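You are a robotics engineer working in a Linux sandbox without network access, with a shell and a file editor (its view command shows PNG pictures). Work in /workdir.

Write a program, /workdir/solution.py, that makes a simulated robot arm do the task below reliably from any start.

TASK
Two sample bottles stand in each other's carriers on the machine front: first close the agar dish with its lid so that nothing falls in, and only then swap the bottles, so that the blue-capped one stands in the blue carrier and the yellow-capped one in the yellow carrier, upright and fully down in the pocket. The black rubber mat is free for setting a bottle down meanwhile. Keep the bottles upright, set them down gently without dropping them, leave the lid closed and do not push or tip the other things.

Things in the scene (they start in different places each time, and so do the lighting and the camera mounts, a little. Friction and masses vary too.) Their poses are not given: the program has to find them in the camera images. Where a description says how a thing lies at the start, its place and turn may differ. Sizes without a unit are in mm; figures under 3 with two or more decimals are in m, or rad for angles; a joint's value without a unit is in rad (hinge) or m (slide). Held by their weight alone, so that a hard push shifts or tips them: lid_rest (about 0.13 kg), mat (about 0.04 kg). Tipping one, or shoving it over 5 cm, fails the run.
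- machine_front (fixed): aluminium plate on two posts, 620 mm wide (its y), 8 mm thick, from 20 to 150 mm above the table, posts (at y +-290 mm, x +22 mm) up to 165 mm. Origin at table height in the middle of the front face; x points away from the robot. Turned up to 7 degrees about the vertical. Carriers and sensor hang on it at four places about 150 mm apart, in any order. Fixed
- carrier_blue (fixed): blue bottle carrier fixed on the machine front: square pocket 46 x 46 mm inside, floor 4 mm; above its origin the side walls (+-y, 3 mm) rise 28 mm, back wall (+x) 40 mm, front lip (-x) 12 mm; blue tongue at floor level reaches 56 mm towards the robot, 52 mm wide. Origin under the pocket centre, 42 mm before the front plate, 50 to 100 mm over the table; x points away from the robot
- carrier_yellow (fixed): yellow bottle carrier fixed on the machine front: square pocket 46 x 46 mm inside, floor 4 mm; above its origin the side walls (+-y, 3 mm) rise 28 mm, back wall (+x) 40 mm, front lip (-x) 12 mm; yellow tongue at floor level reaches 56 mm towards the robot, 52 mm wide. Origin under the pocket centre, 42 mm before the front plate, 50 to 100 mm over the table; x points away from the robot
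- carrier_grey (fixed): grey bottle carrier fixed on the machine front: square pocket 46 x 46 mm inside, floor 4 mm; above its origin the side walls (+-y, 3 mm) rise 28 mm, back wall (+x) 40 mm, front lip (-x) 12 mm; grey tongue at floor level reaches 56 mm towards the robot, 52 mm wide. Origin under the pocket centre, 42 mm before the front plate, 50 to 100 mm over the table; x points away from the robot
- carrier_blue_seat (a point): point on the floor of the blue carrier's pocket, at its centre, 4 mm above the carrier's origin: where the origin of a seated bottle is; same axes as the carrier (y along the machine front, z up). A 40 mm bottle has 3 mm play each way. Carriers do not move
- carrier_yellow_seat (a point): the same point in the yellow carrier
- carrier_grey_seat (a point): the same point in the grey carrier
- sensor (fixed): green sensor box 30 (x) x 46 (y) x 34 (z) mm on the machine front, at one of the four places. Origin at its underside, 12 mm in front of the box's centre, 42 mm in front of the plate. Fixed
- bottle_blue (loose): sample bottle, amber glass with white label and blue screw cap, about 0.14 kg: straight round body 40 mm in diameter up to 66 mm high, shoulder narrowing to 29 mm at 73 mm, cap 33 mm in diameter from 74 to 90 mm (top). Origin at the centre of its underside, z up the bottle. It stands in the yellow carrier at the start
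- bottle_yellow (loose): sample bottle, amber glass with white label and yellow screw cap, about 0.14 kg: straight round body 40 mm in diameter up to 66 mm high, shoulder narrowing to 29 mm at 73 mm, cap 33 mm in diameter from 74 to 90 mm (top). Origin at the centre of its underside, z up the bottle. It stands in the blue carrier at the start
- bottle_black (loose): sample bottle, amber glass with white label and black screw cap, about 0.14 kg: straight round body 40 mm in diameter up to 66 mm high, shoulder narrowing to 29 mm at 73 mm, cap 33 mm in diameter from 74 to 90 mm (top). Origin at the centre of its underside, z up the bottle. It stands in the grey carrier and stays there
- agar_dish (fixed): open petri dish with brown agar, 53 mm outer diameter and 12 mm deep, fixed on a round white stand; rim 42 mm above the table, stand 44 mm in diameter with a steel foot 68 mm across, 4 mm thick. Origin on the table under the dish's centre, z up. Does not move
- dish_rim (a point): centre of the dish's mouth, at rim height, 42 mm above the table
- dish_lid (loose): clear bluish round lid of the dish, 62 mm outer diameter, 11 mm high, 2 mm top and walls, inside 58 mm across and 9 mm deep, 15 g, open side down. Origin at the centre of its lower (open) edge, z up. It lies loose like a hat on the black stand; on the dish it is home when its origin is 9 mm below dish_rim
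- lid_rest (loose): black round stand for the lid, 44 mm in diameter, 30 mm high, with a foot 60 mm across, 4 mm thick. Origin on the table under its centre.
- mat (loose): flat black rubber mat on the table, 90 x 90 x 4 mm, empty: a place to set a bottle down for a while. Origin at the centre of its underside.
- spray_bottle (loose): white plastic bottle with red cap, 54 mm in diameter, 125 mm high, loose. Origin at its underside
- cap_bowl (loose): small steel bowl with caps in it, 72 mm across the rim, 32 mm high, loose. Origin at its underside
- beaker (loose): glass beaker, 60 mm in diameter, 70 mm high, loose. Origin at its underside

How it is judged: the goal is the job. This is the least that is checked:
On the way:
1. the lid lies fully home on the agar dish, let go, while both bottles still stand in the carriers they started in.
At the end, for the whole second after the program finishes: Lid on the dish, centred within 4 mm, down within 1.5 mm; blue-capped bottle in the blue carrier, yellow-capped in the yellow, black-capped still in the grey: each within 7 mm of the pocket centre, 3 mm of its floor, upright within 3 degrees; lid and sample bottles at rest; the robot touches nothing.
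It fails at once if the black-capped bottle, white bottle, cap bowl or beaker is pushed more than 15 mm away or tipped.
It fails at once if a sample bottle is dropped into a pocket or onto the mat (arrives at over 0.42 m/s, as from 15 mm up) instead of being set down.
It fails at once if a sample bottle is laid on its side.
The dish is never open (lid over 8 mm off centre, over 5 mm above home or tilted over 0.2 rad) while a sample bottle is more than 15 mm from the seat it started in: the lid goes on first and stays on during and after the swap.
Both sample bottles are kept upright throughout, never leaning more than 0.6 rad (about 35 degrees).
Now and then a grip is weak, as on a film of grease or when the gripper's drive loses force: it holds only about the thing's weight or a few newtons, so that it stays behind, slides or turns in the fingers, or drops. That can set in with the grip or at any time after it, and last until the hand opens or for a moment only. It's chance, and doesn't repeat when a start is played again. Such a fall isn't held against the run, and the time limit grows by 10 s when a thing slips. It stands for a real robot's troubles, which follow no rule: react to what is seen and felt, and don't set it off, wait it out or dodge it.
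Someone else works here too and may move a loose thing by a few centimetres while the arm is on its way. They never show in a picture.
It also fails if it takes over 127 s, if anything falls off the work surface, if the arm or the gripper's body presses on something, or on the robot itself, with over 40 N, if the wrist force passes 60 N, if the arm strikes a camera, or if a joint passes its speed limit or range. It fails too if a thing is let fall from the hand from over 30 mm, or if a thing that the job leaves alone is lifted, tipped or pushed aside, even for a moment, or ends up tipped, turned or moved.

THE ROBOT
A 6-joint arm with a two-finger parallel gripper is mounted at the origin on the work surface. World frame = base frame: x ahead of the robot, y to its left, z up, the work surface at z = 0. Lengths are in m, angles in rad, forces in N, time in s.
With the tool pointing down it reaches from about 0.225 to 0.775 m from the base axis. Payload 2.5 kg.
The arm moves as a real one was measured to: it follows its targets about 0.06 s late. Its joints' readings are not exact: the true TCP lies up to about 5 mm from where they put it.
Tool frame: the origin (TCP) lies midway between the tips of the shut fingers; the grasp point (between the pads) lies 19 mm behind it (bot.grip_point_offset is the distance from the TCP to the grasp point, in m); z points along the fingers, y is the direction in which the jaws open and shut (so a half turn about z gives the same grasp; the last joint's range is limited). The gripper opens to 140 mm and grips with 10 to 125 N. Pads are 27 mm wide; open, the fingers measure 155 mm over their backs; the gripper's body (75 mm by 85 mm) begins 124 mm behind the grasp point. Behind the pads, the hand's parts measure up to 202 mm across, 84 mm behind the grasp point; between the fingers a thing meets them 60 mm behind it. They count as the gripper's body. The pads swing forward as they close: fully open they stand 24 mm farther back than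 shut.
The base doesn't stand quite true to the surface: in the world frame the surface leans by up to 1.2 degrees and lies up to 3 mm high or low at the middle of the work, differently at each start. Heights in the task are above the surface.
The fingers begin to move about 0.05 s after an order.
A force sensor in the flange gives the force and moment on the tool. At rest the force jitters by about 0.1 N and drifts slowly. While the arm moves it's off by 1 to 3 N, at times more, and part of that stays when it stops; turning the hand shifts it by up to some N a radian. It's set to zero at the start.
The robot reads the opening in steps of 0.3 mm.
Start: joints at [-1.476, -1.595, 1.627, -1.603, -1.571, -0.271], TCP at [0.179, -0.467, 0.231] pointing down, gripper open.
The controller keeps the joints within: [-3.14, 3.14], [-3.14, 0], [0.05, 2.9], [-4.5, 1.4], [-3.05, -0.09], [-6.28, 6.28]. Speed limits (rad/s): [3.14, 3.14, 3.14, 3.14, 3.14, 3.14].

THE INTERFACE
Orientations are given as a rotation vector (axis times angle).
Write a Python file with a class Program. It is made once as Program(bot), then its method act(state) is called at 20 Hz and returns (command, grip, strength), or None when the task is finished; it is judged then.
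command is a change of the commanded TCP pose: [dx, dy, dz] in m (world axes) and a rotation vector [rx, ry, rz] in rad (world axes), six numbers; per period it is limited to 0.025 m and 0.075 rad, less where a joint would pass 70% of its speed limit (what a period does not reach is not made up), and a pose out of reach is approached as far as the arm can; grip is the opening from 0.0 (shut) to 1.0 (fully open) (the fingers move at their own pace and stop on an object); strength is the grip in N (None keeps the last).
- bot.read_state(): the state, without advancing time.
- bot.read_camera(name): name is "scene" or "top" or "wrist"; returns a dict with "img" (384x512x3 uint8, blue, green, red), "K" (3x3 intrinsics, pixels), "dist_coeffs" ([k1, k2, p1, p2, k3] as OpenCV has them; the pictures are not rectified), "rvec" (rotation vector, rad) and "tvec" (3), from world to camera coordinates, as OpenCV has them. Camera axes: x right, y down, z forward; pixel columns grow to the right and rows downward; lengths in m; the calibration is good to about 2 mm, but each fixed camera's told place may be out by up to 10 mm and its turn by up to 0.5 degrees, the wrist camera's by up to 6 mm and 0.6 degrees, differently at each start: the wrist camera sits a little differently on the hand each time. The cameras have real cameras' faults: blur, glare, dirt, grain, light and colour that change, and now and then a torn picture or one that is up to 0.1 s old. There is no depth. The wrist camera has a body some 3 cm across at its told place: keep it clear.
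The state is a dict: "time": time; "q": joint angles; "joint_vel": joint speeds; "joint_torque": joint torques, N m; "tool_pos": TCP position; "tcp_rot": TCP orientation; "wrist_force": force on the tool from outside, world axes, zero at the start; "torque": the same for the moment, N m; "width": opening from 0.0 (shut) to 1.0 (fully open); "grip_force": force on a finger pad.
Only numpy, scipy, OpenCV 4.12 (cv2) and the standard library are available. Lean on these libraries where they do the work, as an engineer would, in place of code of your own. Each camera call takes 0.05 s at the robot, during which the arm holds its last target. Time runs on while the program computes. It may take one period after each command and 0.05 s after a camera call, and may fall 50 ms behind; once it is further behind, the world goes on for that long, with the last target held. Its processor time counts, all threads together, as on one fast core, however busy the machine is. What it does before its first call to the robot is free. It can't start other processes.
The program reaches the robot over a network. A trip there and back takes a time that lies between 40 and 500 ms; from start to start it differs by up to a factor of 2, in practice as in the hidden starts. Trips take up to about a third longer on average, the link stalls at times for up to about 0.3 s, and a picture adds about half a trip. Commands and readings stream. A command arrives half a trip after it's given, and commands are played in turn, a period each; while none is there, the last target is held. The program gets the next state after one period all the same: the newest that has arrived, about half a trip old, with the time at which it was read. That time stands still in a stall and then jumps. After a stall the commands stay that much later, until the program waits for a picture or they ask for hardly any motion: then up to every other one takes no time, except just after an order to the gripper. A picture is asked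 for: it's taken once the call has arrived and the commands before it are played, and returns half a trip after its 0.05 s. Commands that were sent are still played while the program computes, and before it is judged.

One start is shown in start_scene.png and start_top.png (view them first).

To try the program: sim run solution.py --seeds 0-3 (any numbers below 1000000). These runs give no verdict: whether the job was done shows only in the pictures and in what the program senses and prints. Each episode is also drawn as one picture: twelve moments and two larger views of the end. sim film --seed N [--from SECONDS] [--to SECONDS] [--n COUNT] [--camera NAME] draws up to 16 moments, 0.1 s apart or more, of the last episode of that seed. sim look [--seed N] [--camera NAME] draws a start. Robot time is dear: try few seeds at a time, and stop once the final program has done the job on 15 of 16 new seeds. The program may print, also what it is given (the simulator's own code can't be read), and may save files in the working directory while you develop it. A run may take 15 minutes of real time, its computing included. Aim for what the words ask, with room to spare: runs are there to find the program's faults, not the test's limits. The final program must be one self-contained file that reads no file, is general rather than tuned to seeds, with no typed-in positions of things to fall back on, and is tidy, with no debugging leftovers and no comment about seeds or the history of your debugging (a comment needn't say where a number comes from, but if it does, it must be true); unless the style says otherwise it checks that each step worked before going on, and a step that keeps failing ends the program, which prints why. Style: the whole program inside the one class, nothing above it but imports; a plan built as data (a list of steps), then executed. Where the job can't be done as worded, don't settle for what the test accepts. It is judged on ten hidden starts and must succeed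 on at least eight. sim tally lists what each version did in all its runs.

View /workdir/start_scene.png

View /workdir/start_top.png

```bash
cd /workdir; ls -la; sim --help; sim run --help; sim look --help; sim film --help; nproc; python3 -c "import cv2,scipy,numpy;print(cv2.__version__,scipy.__version__,numpy.__version__)"
```

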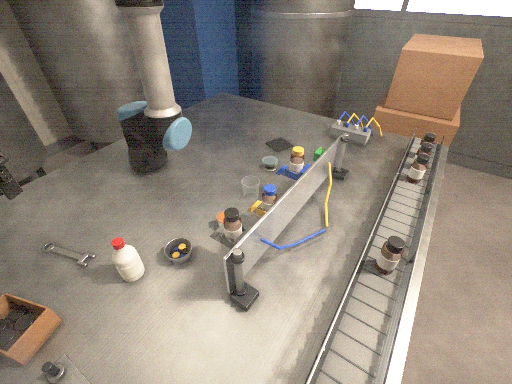

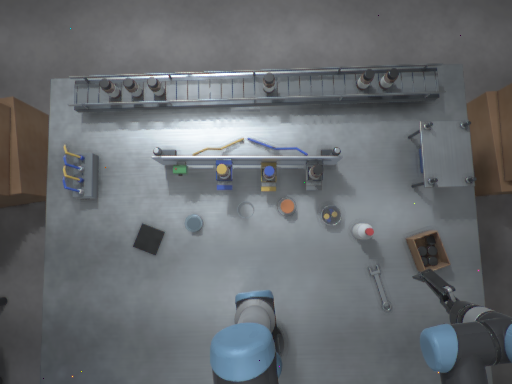

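```text
total 576
drwxr-xr-x  3 agent agent   4096 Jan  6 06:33 .
drwxr-xr-x 23 root  root    4096 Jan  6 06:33 ..
drwxr-xr-x  2 agent agent   4096 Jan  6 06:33 pics
-rw-r--r--  1 agent agent 392302 Jan  1  1970 start_scene.png
-rw-r--r--  1 agent agent 183485 Jan  1  1970 start_top.png
usage: sim [-h] {run,look,film,tally} ...

positional arguments:
  {run,look,film,tally}

options:
  -h, --help            show this help message and exit
usage: sim run [-h] [--seeds SEEDS] [--film] program

positional arguments:
  program

options:
  -h, --help     show this help message and exit
  --seeds SEEDS
  --film
usage: sim look [-h] [--seed SEED] [--camera CAMERA]

options:
  -h, --help       show this help message and exit
  --seed SEED
  --camera CAMERA
usage: sim film [-h] [--seed SEED] [--from START] [--to STOP] [--n N]
                [--camera CAMERA]

options:
  -h, --help       show this help message and exit
  --seed SEED
  --from START
  --to STOP
  --n N
  --camera CAMERA
4
4.12.0 1.16.1 2.3.5
```

```bash
cd /workdir; for s in 1 2 3 4 5 6; do sim look --seed $s --camera top; done; sim look --seed 1 --camera wrist; sim look --seed 1; ls -la pics; sim tally
```

```text
picture: /workdir/pics/look_1.png
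picture: /workdir/pics/look_2.png
picture: /workdir/pics/look_3.png
picture: /workdir/pics/look_4.png
picture: /workdir/pics/look_5.png
picture: /workdir/pics/look_6.png
picture: /workdir/pics/look_7.png
picture: /workdir/pics/look_8.png
total 1968
drwxr-xr-x 2 agent agent   4096 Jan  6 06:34 .
drwxr-xr-x 3 agent agent   4096 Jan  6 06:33 ..
-rw-r--r-- 1 agent agent 203211 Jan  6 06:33 look_1.png
-rw-r--r-- 1 agent agent 338602 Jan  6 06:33 look_2.png
-rw-r--r-- 1 agent agent 257887 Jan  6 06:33 look_3.png
-rw-r--r-- 1 agent agent 204223 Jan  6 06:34 look_4.png
-rw-r--r-- 1 agent agent 183476 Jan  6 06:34 look_5.png
-rw-r--r-- 1 agent agent 371335 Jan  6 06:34 look_6.png
-rw-r--r-- 1 agent agent 216752 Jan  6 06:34 look_7.png
-rw-r--r-- 1 agent agent 222008 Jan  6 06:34 look_8.png
no runs yet
```

```bash
cd /workdir; python3 -c "
import cv2,numpy as np
im=[cv2.imread(f'pics/look_{i}.png') for i in range(1,9)]
print([i.shape for i in im])
cv2.imwrite('m.png',np.vstack([np.hstack(im[0:3]),np.hstack(im[3:6]),np.hstack(im[6:8]+[im[0]*0])]))"
```

View /workdir/m.png

```text
[(384, 512, 3), (384, 512, 3), (384, 512, 3), (384, 512, 3), (384, 512, 3), (384, 512, 3), (384, 512, 3), (384, 512, 3)]
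```

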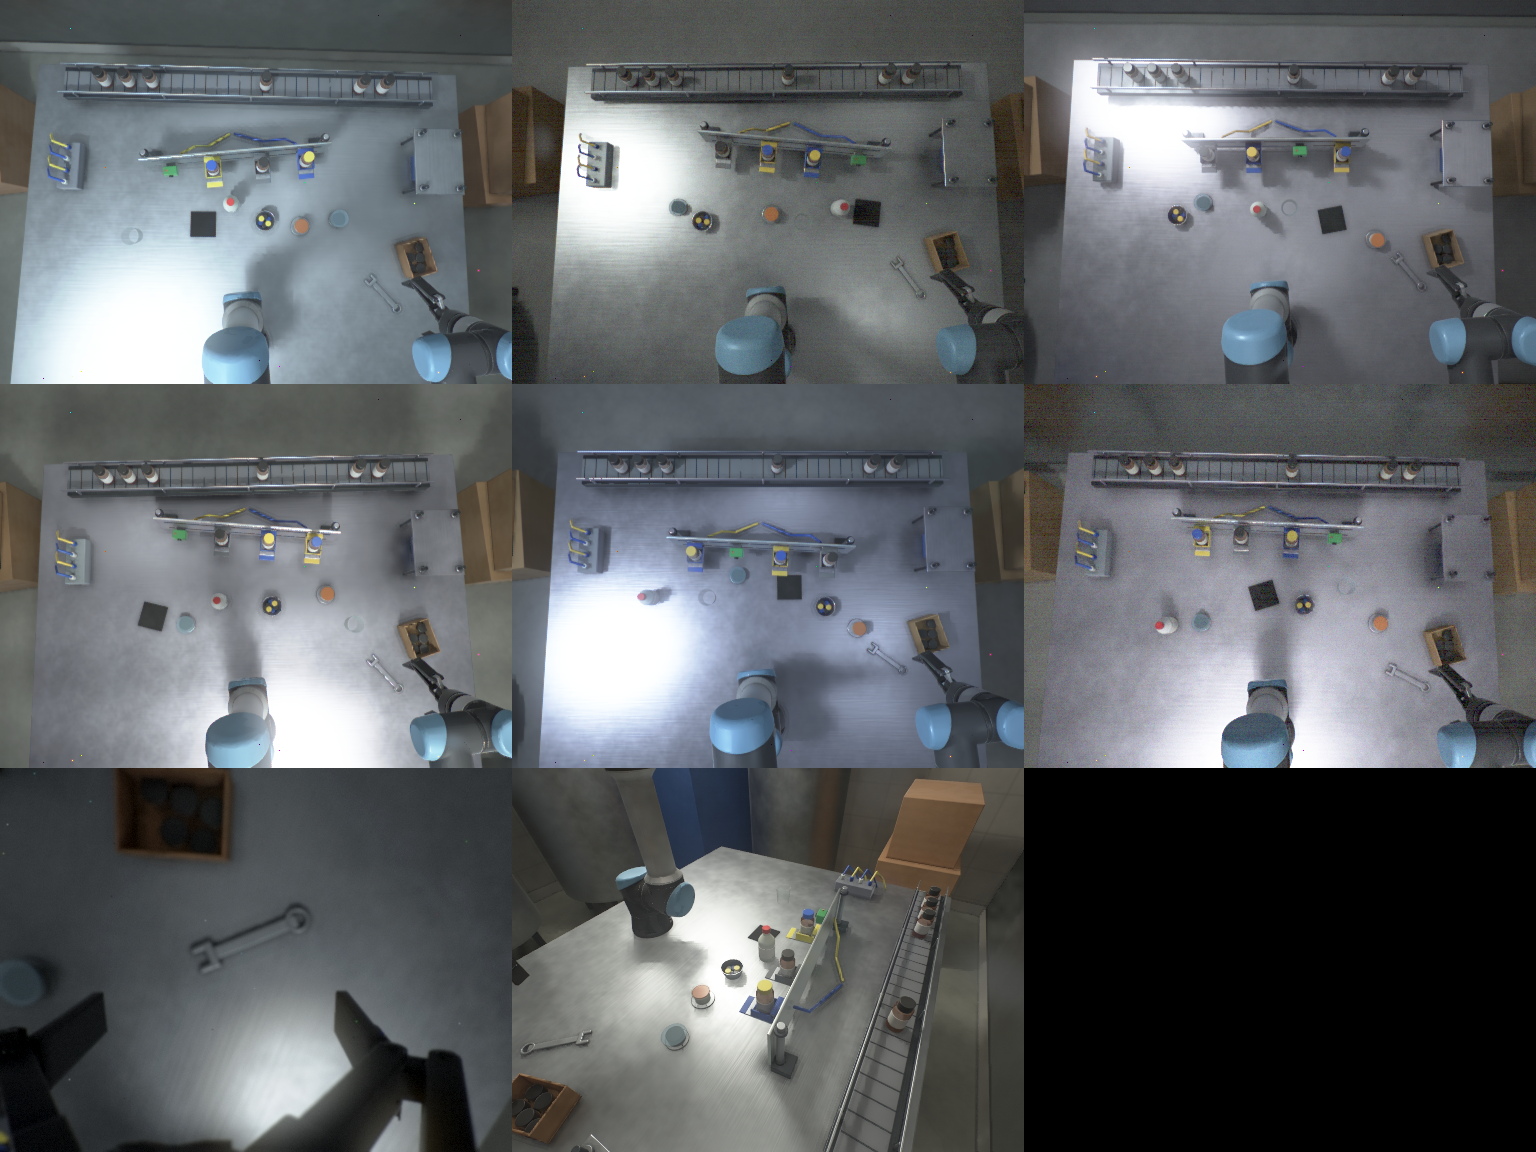

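```bash
cd /workdir; mkdir -p dev data; cat > dev/probe0.py <<'E'
import numpy as np, cv2, pickle
from scipy.spatial.transform import Rotation as R
np.set_printoptions(precision=4,suppress=True)
class Program:
    def __init__(s,bot):
        s.bot=bot; s.g=s.run()
    def run(s):
        st=s.bot.read_state(); print(st, s.bot.grip_point_offset, [a for a in dir(s.bot) if a[0]!='_'])
        for n in ['top','scene','wrist']:
            c=s.bot.read_camera(n); Rm=cv2.Rodrigues(np.array(c['rvec']))[0]; p=-Rm.T@np.array(c['tvec'])
            print(n,list(c),c['K'],c['dist_coeffs'],p,Rm.T, s.bot.read_state()['time'])
        Rt=R.from_rotvec(st['tcp_rot']).as_matrix()
        print(Rt, Rt.T@(p-st['tool_pos']), Rt.T@Rm.T)
        for i in range(20):
            st=yield ([0,0,0.005*(i<8),0,0,0],1.0,None)
            print(st['time'],st['tool_pos'],st['wrist_force'],st['width'])
    def act(s,st):
        try: return s.g.send(st if hasattr(s,'b') else None)
        except StopIteration: return None
        finally: s.b=1
E
sim run dev/probe0.py --seeds 1
```

```text
seed 1: ran (3.49 s)
  peaks (forces smoothed over 0.04 s; joint_speed as a share of its limit): {'wrist_N': 1.5, 'joint_speed': 0.09}
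  printed:
    {'time': 0.0, 'q': array([-1.4763, -1.5945,  1.6272, -1.6035, -1.5708, -0.2713]), 'joint_vel': array([-0.0004,  0.0009, -0.0035,  0.0002,  0.0039,  0.003 ]), 'joint_torque': array([  0.4275, -22.6393, -23.6652,  -2.6742,   0.0911,   0.0444]), 'tool_pos': array([ 0.1789, -0.4669,  0.2312]), 'tcp_rot': array([ 2.5884, -1.7804, -0.    ]), 'wrist_force': array([0., 0., 0.]), 'torque': array([0.0092, 0.0062, 0.0035]), 'grip_force': 0.0, 'width': 1.0001} 0.0188 ['MotionError', 'grip_point_offset', 'read_camera', 'read_state']
    top ['img', 'K', 'dist_coeffs', 'rvec', 'tvec'] [[343.296   0.    255.412]
     [  0.    343.296 190.248]
     [  0.      0.      1.   ]] [0. 0. 0. 0. 0.] [0.399  0.0154 1.2177] [[ 0.0148 -0.9949  0.0996]
     [-0.9996 -0.0171 -0.0224]
     [ 0.024  -0.0993 -0.9948]] 0.2417
    scene ['img', 'K', 'dist_coeffs', 'rvec', 'tvec'] [[264.2133   0.     255.5   ]
     [  0.     264.2133 191.5   ]
     [  0.       0.       1.    ]] [-0.0033  0.0014  0.      0.      0.    ] [ 0.8247 -0.4929  0.6003] [[ 0.8641  0.3277 -0.3821]
     [ 0.5026 -0.6032  0.6193]
     [-0.0276 -0.7272 -0.6859]] 0.625
    wrist ['img', 'K', 'dist_coeffs', 'rvec', 'tvec'] [[345.92   0.   256.3 ]
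     [  0.   345.76 191.82]
     [  0.     0.     1.  ]] [-0.028   0.0185  0.      0.      0.    ] [ 0.1889 -0.5444  0.4552] [[-0.9335 -0.3492 -0.0811]
     [-0.3585  0.9086  0.2144]
     [-0.0012  0.2292 -0.9734]] 0.95
    [[ 0.3577 -0.9338 -0.    ]
     [-0.9338 -0.3577 -0.    ]
     [ 0.      0.     -1.    ]] [ 0.0759  0.0183 -0.224 ] [[ 0.0009 -0.9734 -0.2292]
     [ 1.      0.0011 -0.0009]
     [ 0.0012 -0.2292  0.9734]]
    1.025 [ 0.1789 -0.4669  0.2312] [-0.2375  0.0895 -0.1981] 1.0001
    1.0667 [ 0.1789 -0.4669  0.2312] [0.0866 0.0692 0.0059] 1.0001
    1.1167 [ 0.1789 -0.4669  0.2312] [0.0953 0.0523 0.0604] 1.0001
    1.175 [ 0.1788 -0.4669  0.2312] [-0.1608  0.376   0.0181] 1.0001
    1.225 [ 0.1788 -0.4668  0.2315] [-0.4183 -0.0275 -1.8471] 1.0001
    1.275 [ 0.1788 -0.4666  0.2346] [ 0.5647  1.0895 -0.6536] 1.0001
    1.3083 [ 0.1788 -0.4667  0.2378] [-0.2225  1.3688  1.2717] 1.0001
    1.3583 [ 0.1789 -0.4669  0.2429] [0.2735 0.5069 0.3127] 1.0001
    1.4167 [ 0.1789 -0.4669  0.2489] [ 0.9077  0.4753 -0.6243] 1.0001
    1.45 [ 0.1789 -0.4669  0.2522] [ 1.3538  1.1405 -0.9338] 1.0001
    1.525 [ 0.1789 -0.4669  0.2598] [0.8    0.5393 0.0492] 1.0001
    1.575 [ 0.1789 -0.4669  0.2648] [ 0.265   1.434  -1.3113] 1.0001
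    1.6083 [ 0.1789 -0.467   0.268 ] [-0.2054  2.1367 -0.5921] 1.0001
    1.6583 [ 0.1789 -0.4672  0.2711] [0.1231 0.8273 0.8091] 1.0001
    1.7083 [ 0.1789 -0.4671  0.2715] [ 0.194   0.1605 -0.3793] 1.0001
    1.775 [ 0.1789 -0.467   0.2713] [-0.0708  0.3669 -0.3847] 1.0001
    1.825 [ 0.1789 -0.4669  0.2712] [-0.382   0.3749 -0.4752] 1.0001
    1.875 [ 0.1789 -0.4669  0.2712] [ 0.0601  0.1977 -0.5595] 1.0001
    1.9 [ 0.1789 -0.4669  0.2712] [ 0.1113  0.1769 -0.4388] 1.0001
    1.9417 [ 0.1789 -0.4669  0.2712] [-0.0218  0.1252 -0.2925] 1.0001
seed 1 drawn, picture: /workdir/pics/film_1_1.png
1 run
```

```bash
cd /workdir; cat > dev/probe1.py <<'E'
import numpy as np, cv2, pickle, glob
from scipy.spatial.transform import Rotation as R
np.set_printoptions(precision=4,suppress=True)
class Program:
    def __init__(s,bot):
        s.bot=bot; s.g=s.run(); s.log=[]; s.grip=1.0
    def rot(s,yaw): return R.from_euler('z',yaw)*R.from_euler('x',np.pi)
    def move(s,p,yaw):
        p=np.array(p,float); d=p-s.p; dy=yaw-s.yaw
        n=int(max(np.linalg.norm(d)/0.3*1.6,abs(dy)/1.4*1.6,0.5)*20)+1
        u=np.diff(0.5-0.5*np.cos(np.linspace(0,np.pi,n+1)))
        for k in u: yield ([*(d*k),0,0,dy*k],s.grip,None)
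        for k in range(4): yield ([0]*6,s.grip,None)
        s.p=p; s.yaw=yaw
    def snap(s,n):
        c=s.bot.read_camera(n); st=s.bot.read_state(); s.log.append((n,c,st))
        if n=='wrist':
            Rm=cv2.Rodrigues(np.array(c['rvec']))[0]; p=-Rm.T@np.array(c['tvec']); Rt=R.from_rotvec(st['tcp_rot']).as_matrix()
            print(round(st['time'],2),st['tool_pos']-s.p,Rt.T@(p-st['tool_pos']),R.from_matrix(Rt.T@Rm.T).as_rotvec(),st['wrist_force'],st['q'][5])
    def run(s):
        st=s.bot.read_state(); s.p=np.array(st['tool_pos']); m=R.from_rotvec(st['tcp_rot']).as_matrix(); s.yaw=np.arctan2(m[1,0],m[0,0])
        s.snap('top'); s.snap('scene')
        for p,y,g in [((.42,-.25,.30),-np.pi/2,1),((.5,-.22,.26),-np.pi,1),((.5,0,.26),-np.pi,1),((.5,.22,.26),-np.pi,1),((.42,.25,.17),-np.pi,1),((.42,0,.17),-np.pi,.55),((.42,-.25,.17),-np.pi,0.3),((.42,-.25,.17),-np.pi/2,0)]:
            s.grip=g
            yield from s.move(p,y); s.snap('wrist')
            if g<1: s.snap('scene')
        pickle.dump(s.log,open(f'data/p1_{len(glob.glob("data/p1_*"))}.pk','wb'))
    def act(s,st):
        return next(s.g,None)
E
sim run dev/probe1.py --seeds 2; ls data
cat > dev/mont.py <<'E'
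import sys,pickle,cv2,numpy as np
def mont(ims,cols=3,fn='m.png'):
    ims=list(ims)
    while len(ims)%cols: ims.append(ims[0]*0)
    cv2.imwrite(fn,np.vstack([np.hstack(ims[i:i+cols]) for i in range(0,len(ims),cols)]))
if __name__=='__main__':
    L=pickle.load(open(sys.argv[1],'rb')); mont([l[1]['img'] for l in L if l[0]!='top'],3)
E
python3 dev/mont.py data/p1_0.pk
```

View /workdir/m.png

```text
seed 2: ran (19.61 s)
  peaks (forces smoothed over 0.04 s; joint_speed as a share of its limit): {'wrist_N': 4.47, 'joint_speed': 0.48}
  printed:
    3.13 [-0. -0. -0.] [ 0.0759  0.0183 -0.224 ] [-0.1807 -0.1824  1.5621] [-0.5145 -0.879  -0.5472] 0.7561800000000001
    5.58 [ 0. -0. -0.] [ 0.0759  0.0183 -0.224 ] [-0.1808 -0.1822  1.5619] [-3.8165 -0.3898  0.8378] 2.479248
    7.38 [-0.  0.  0.] [ 0.0759  0.0184 -0.224 ] [-0.1807 -0.1824  1.5621] [-3.0583 -0.8253 -0.1102] 2.87028
    9.21 [-0.  0. -0.] [ 0.0759  0.0184 -0.224 ] [-0.1807 -0.1823  1.562 ] [-2.2849 -0.9581 -0.5946] 3.308268
    10.57 [-0.  0.  0.] [ 0.076   0.0184 -0.224 ] [-0.1806 -0.1823  1.562 ] [-2.0909 -0.9969 -0.3434] 3.400788
    12.5 [-0. -0. -0.] [ 0.0759  0.0183 -0.224 ] [-0.1807 -0.1824  1.5623] [-2.3602 -1.0871 -0.4575] 2.816868
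    14.92 [-0. -0.  0.] [ 0.0759  0.0183 -0.224 ] [-0.1807 -0.1823  1.5623] [-2.3396 -0.1424 -0.3024] 2.3269800000000003
    17.76 [-0. -0. -0.] [ 0.0759  0.0183 -0.224 ] [-0.1807 -0.1824  1.5625] [ 0.445  -0.6523 -0.3874] 0.7561800000000001
seed 2 drawn, picture: /workdir/pics/film_2_2.png
1 run
p1_0.pk
```

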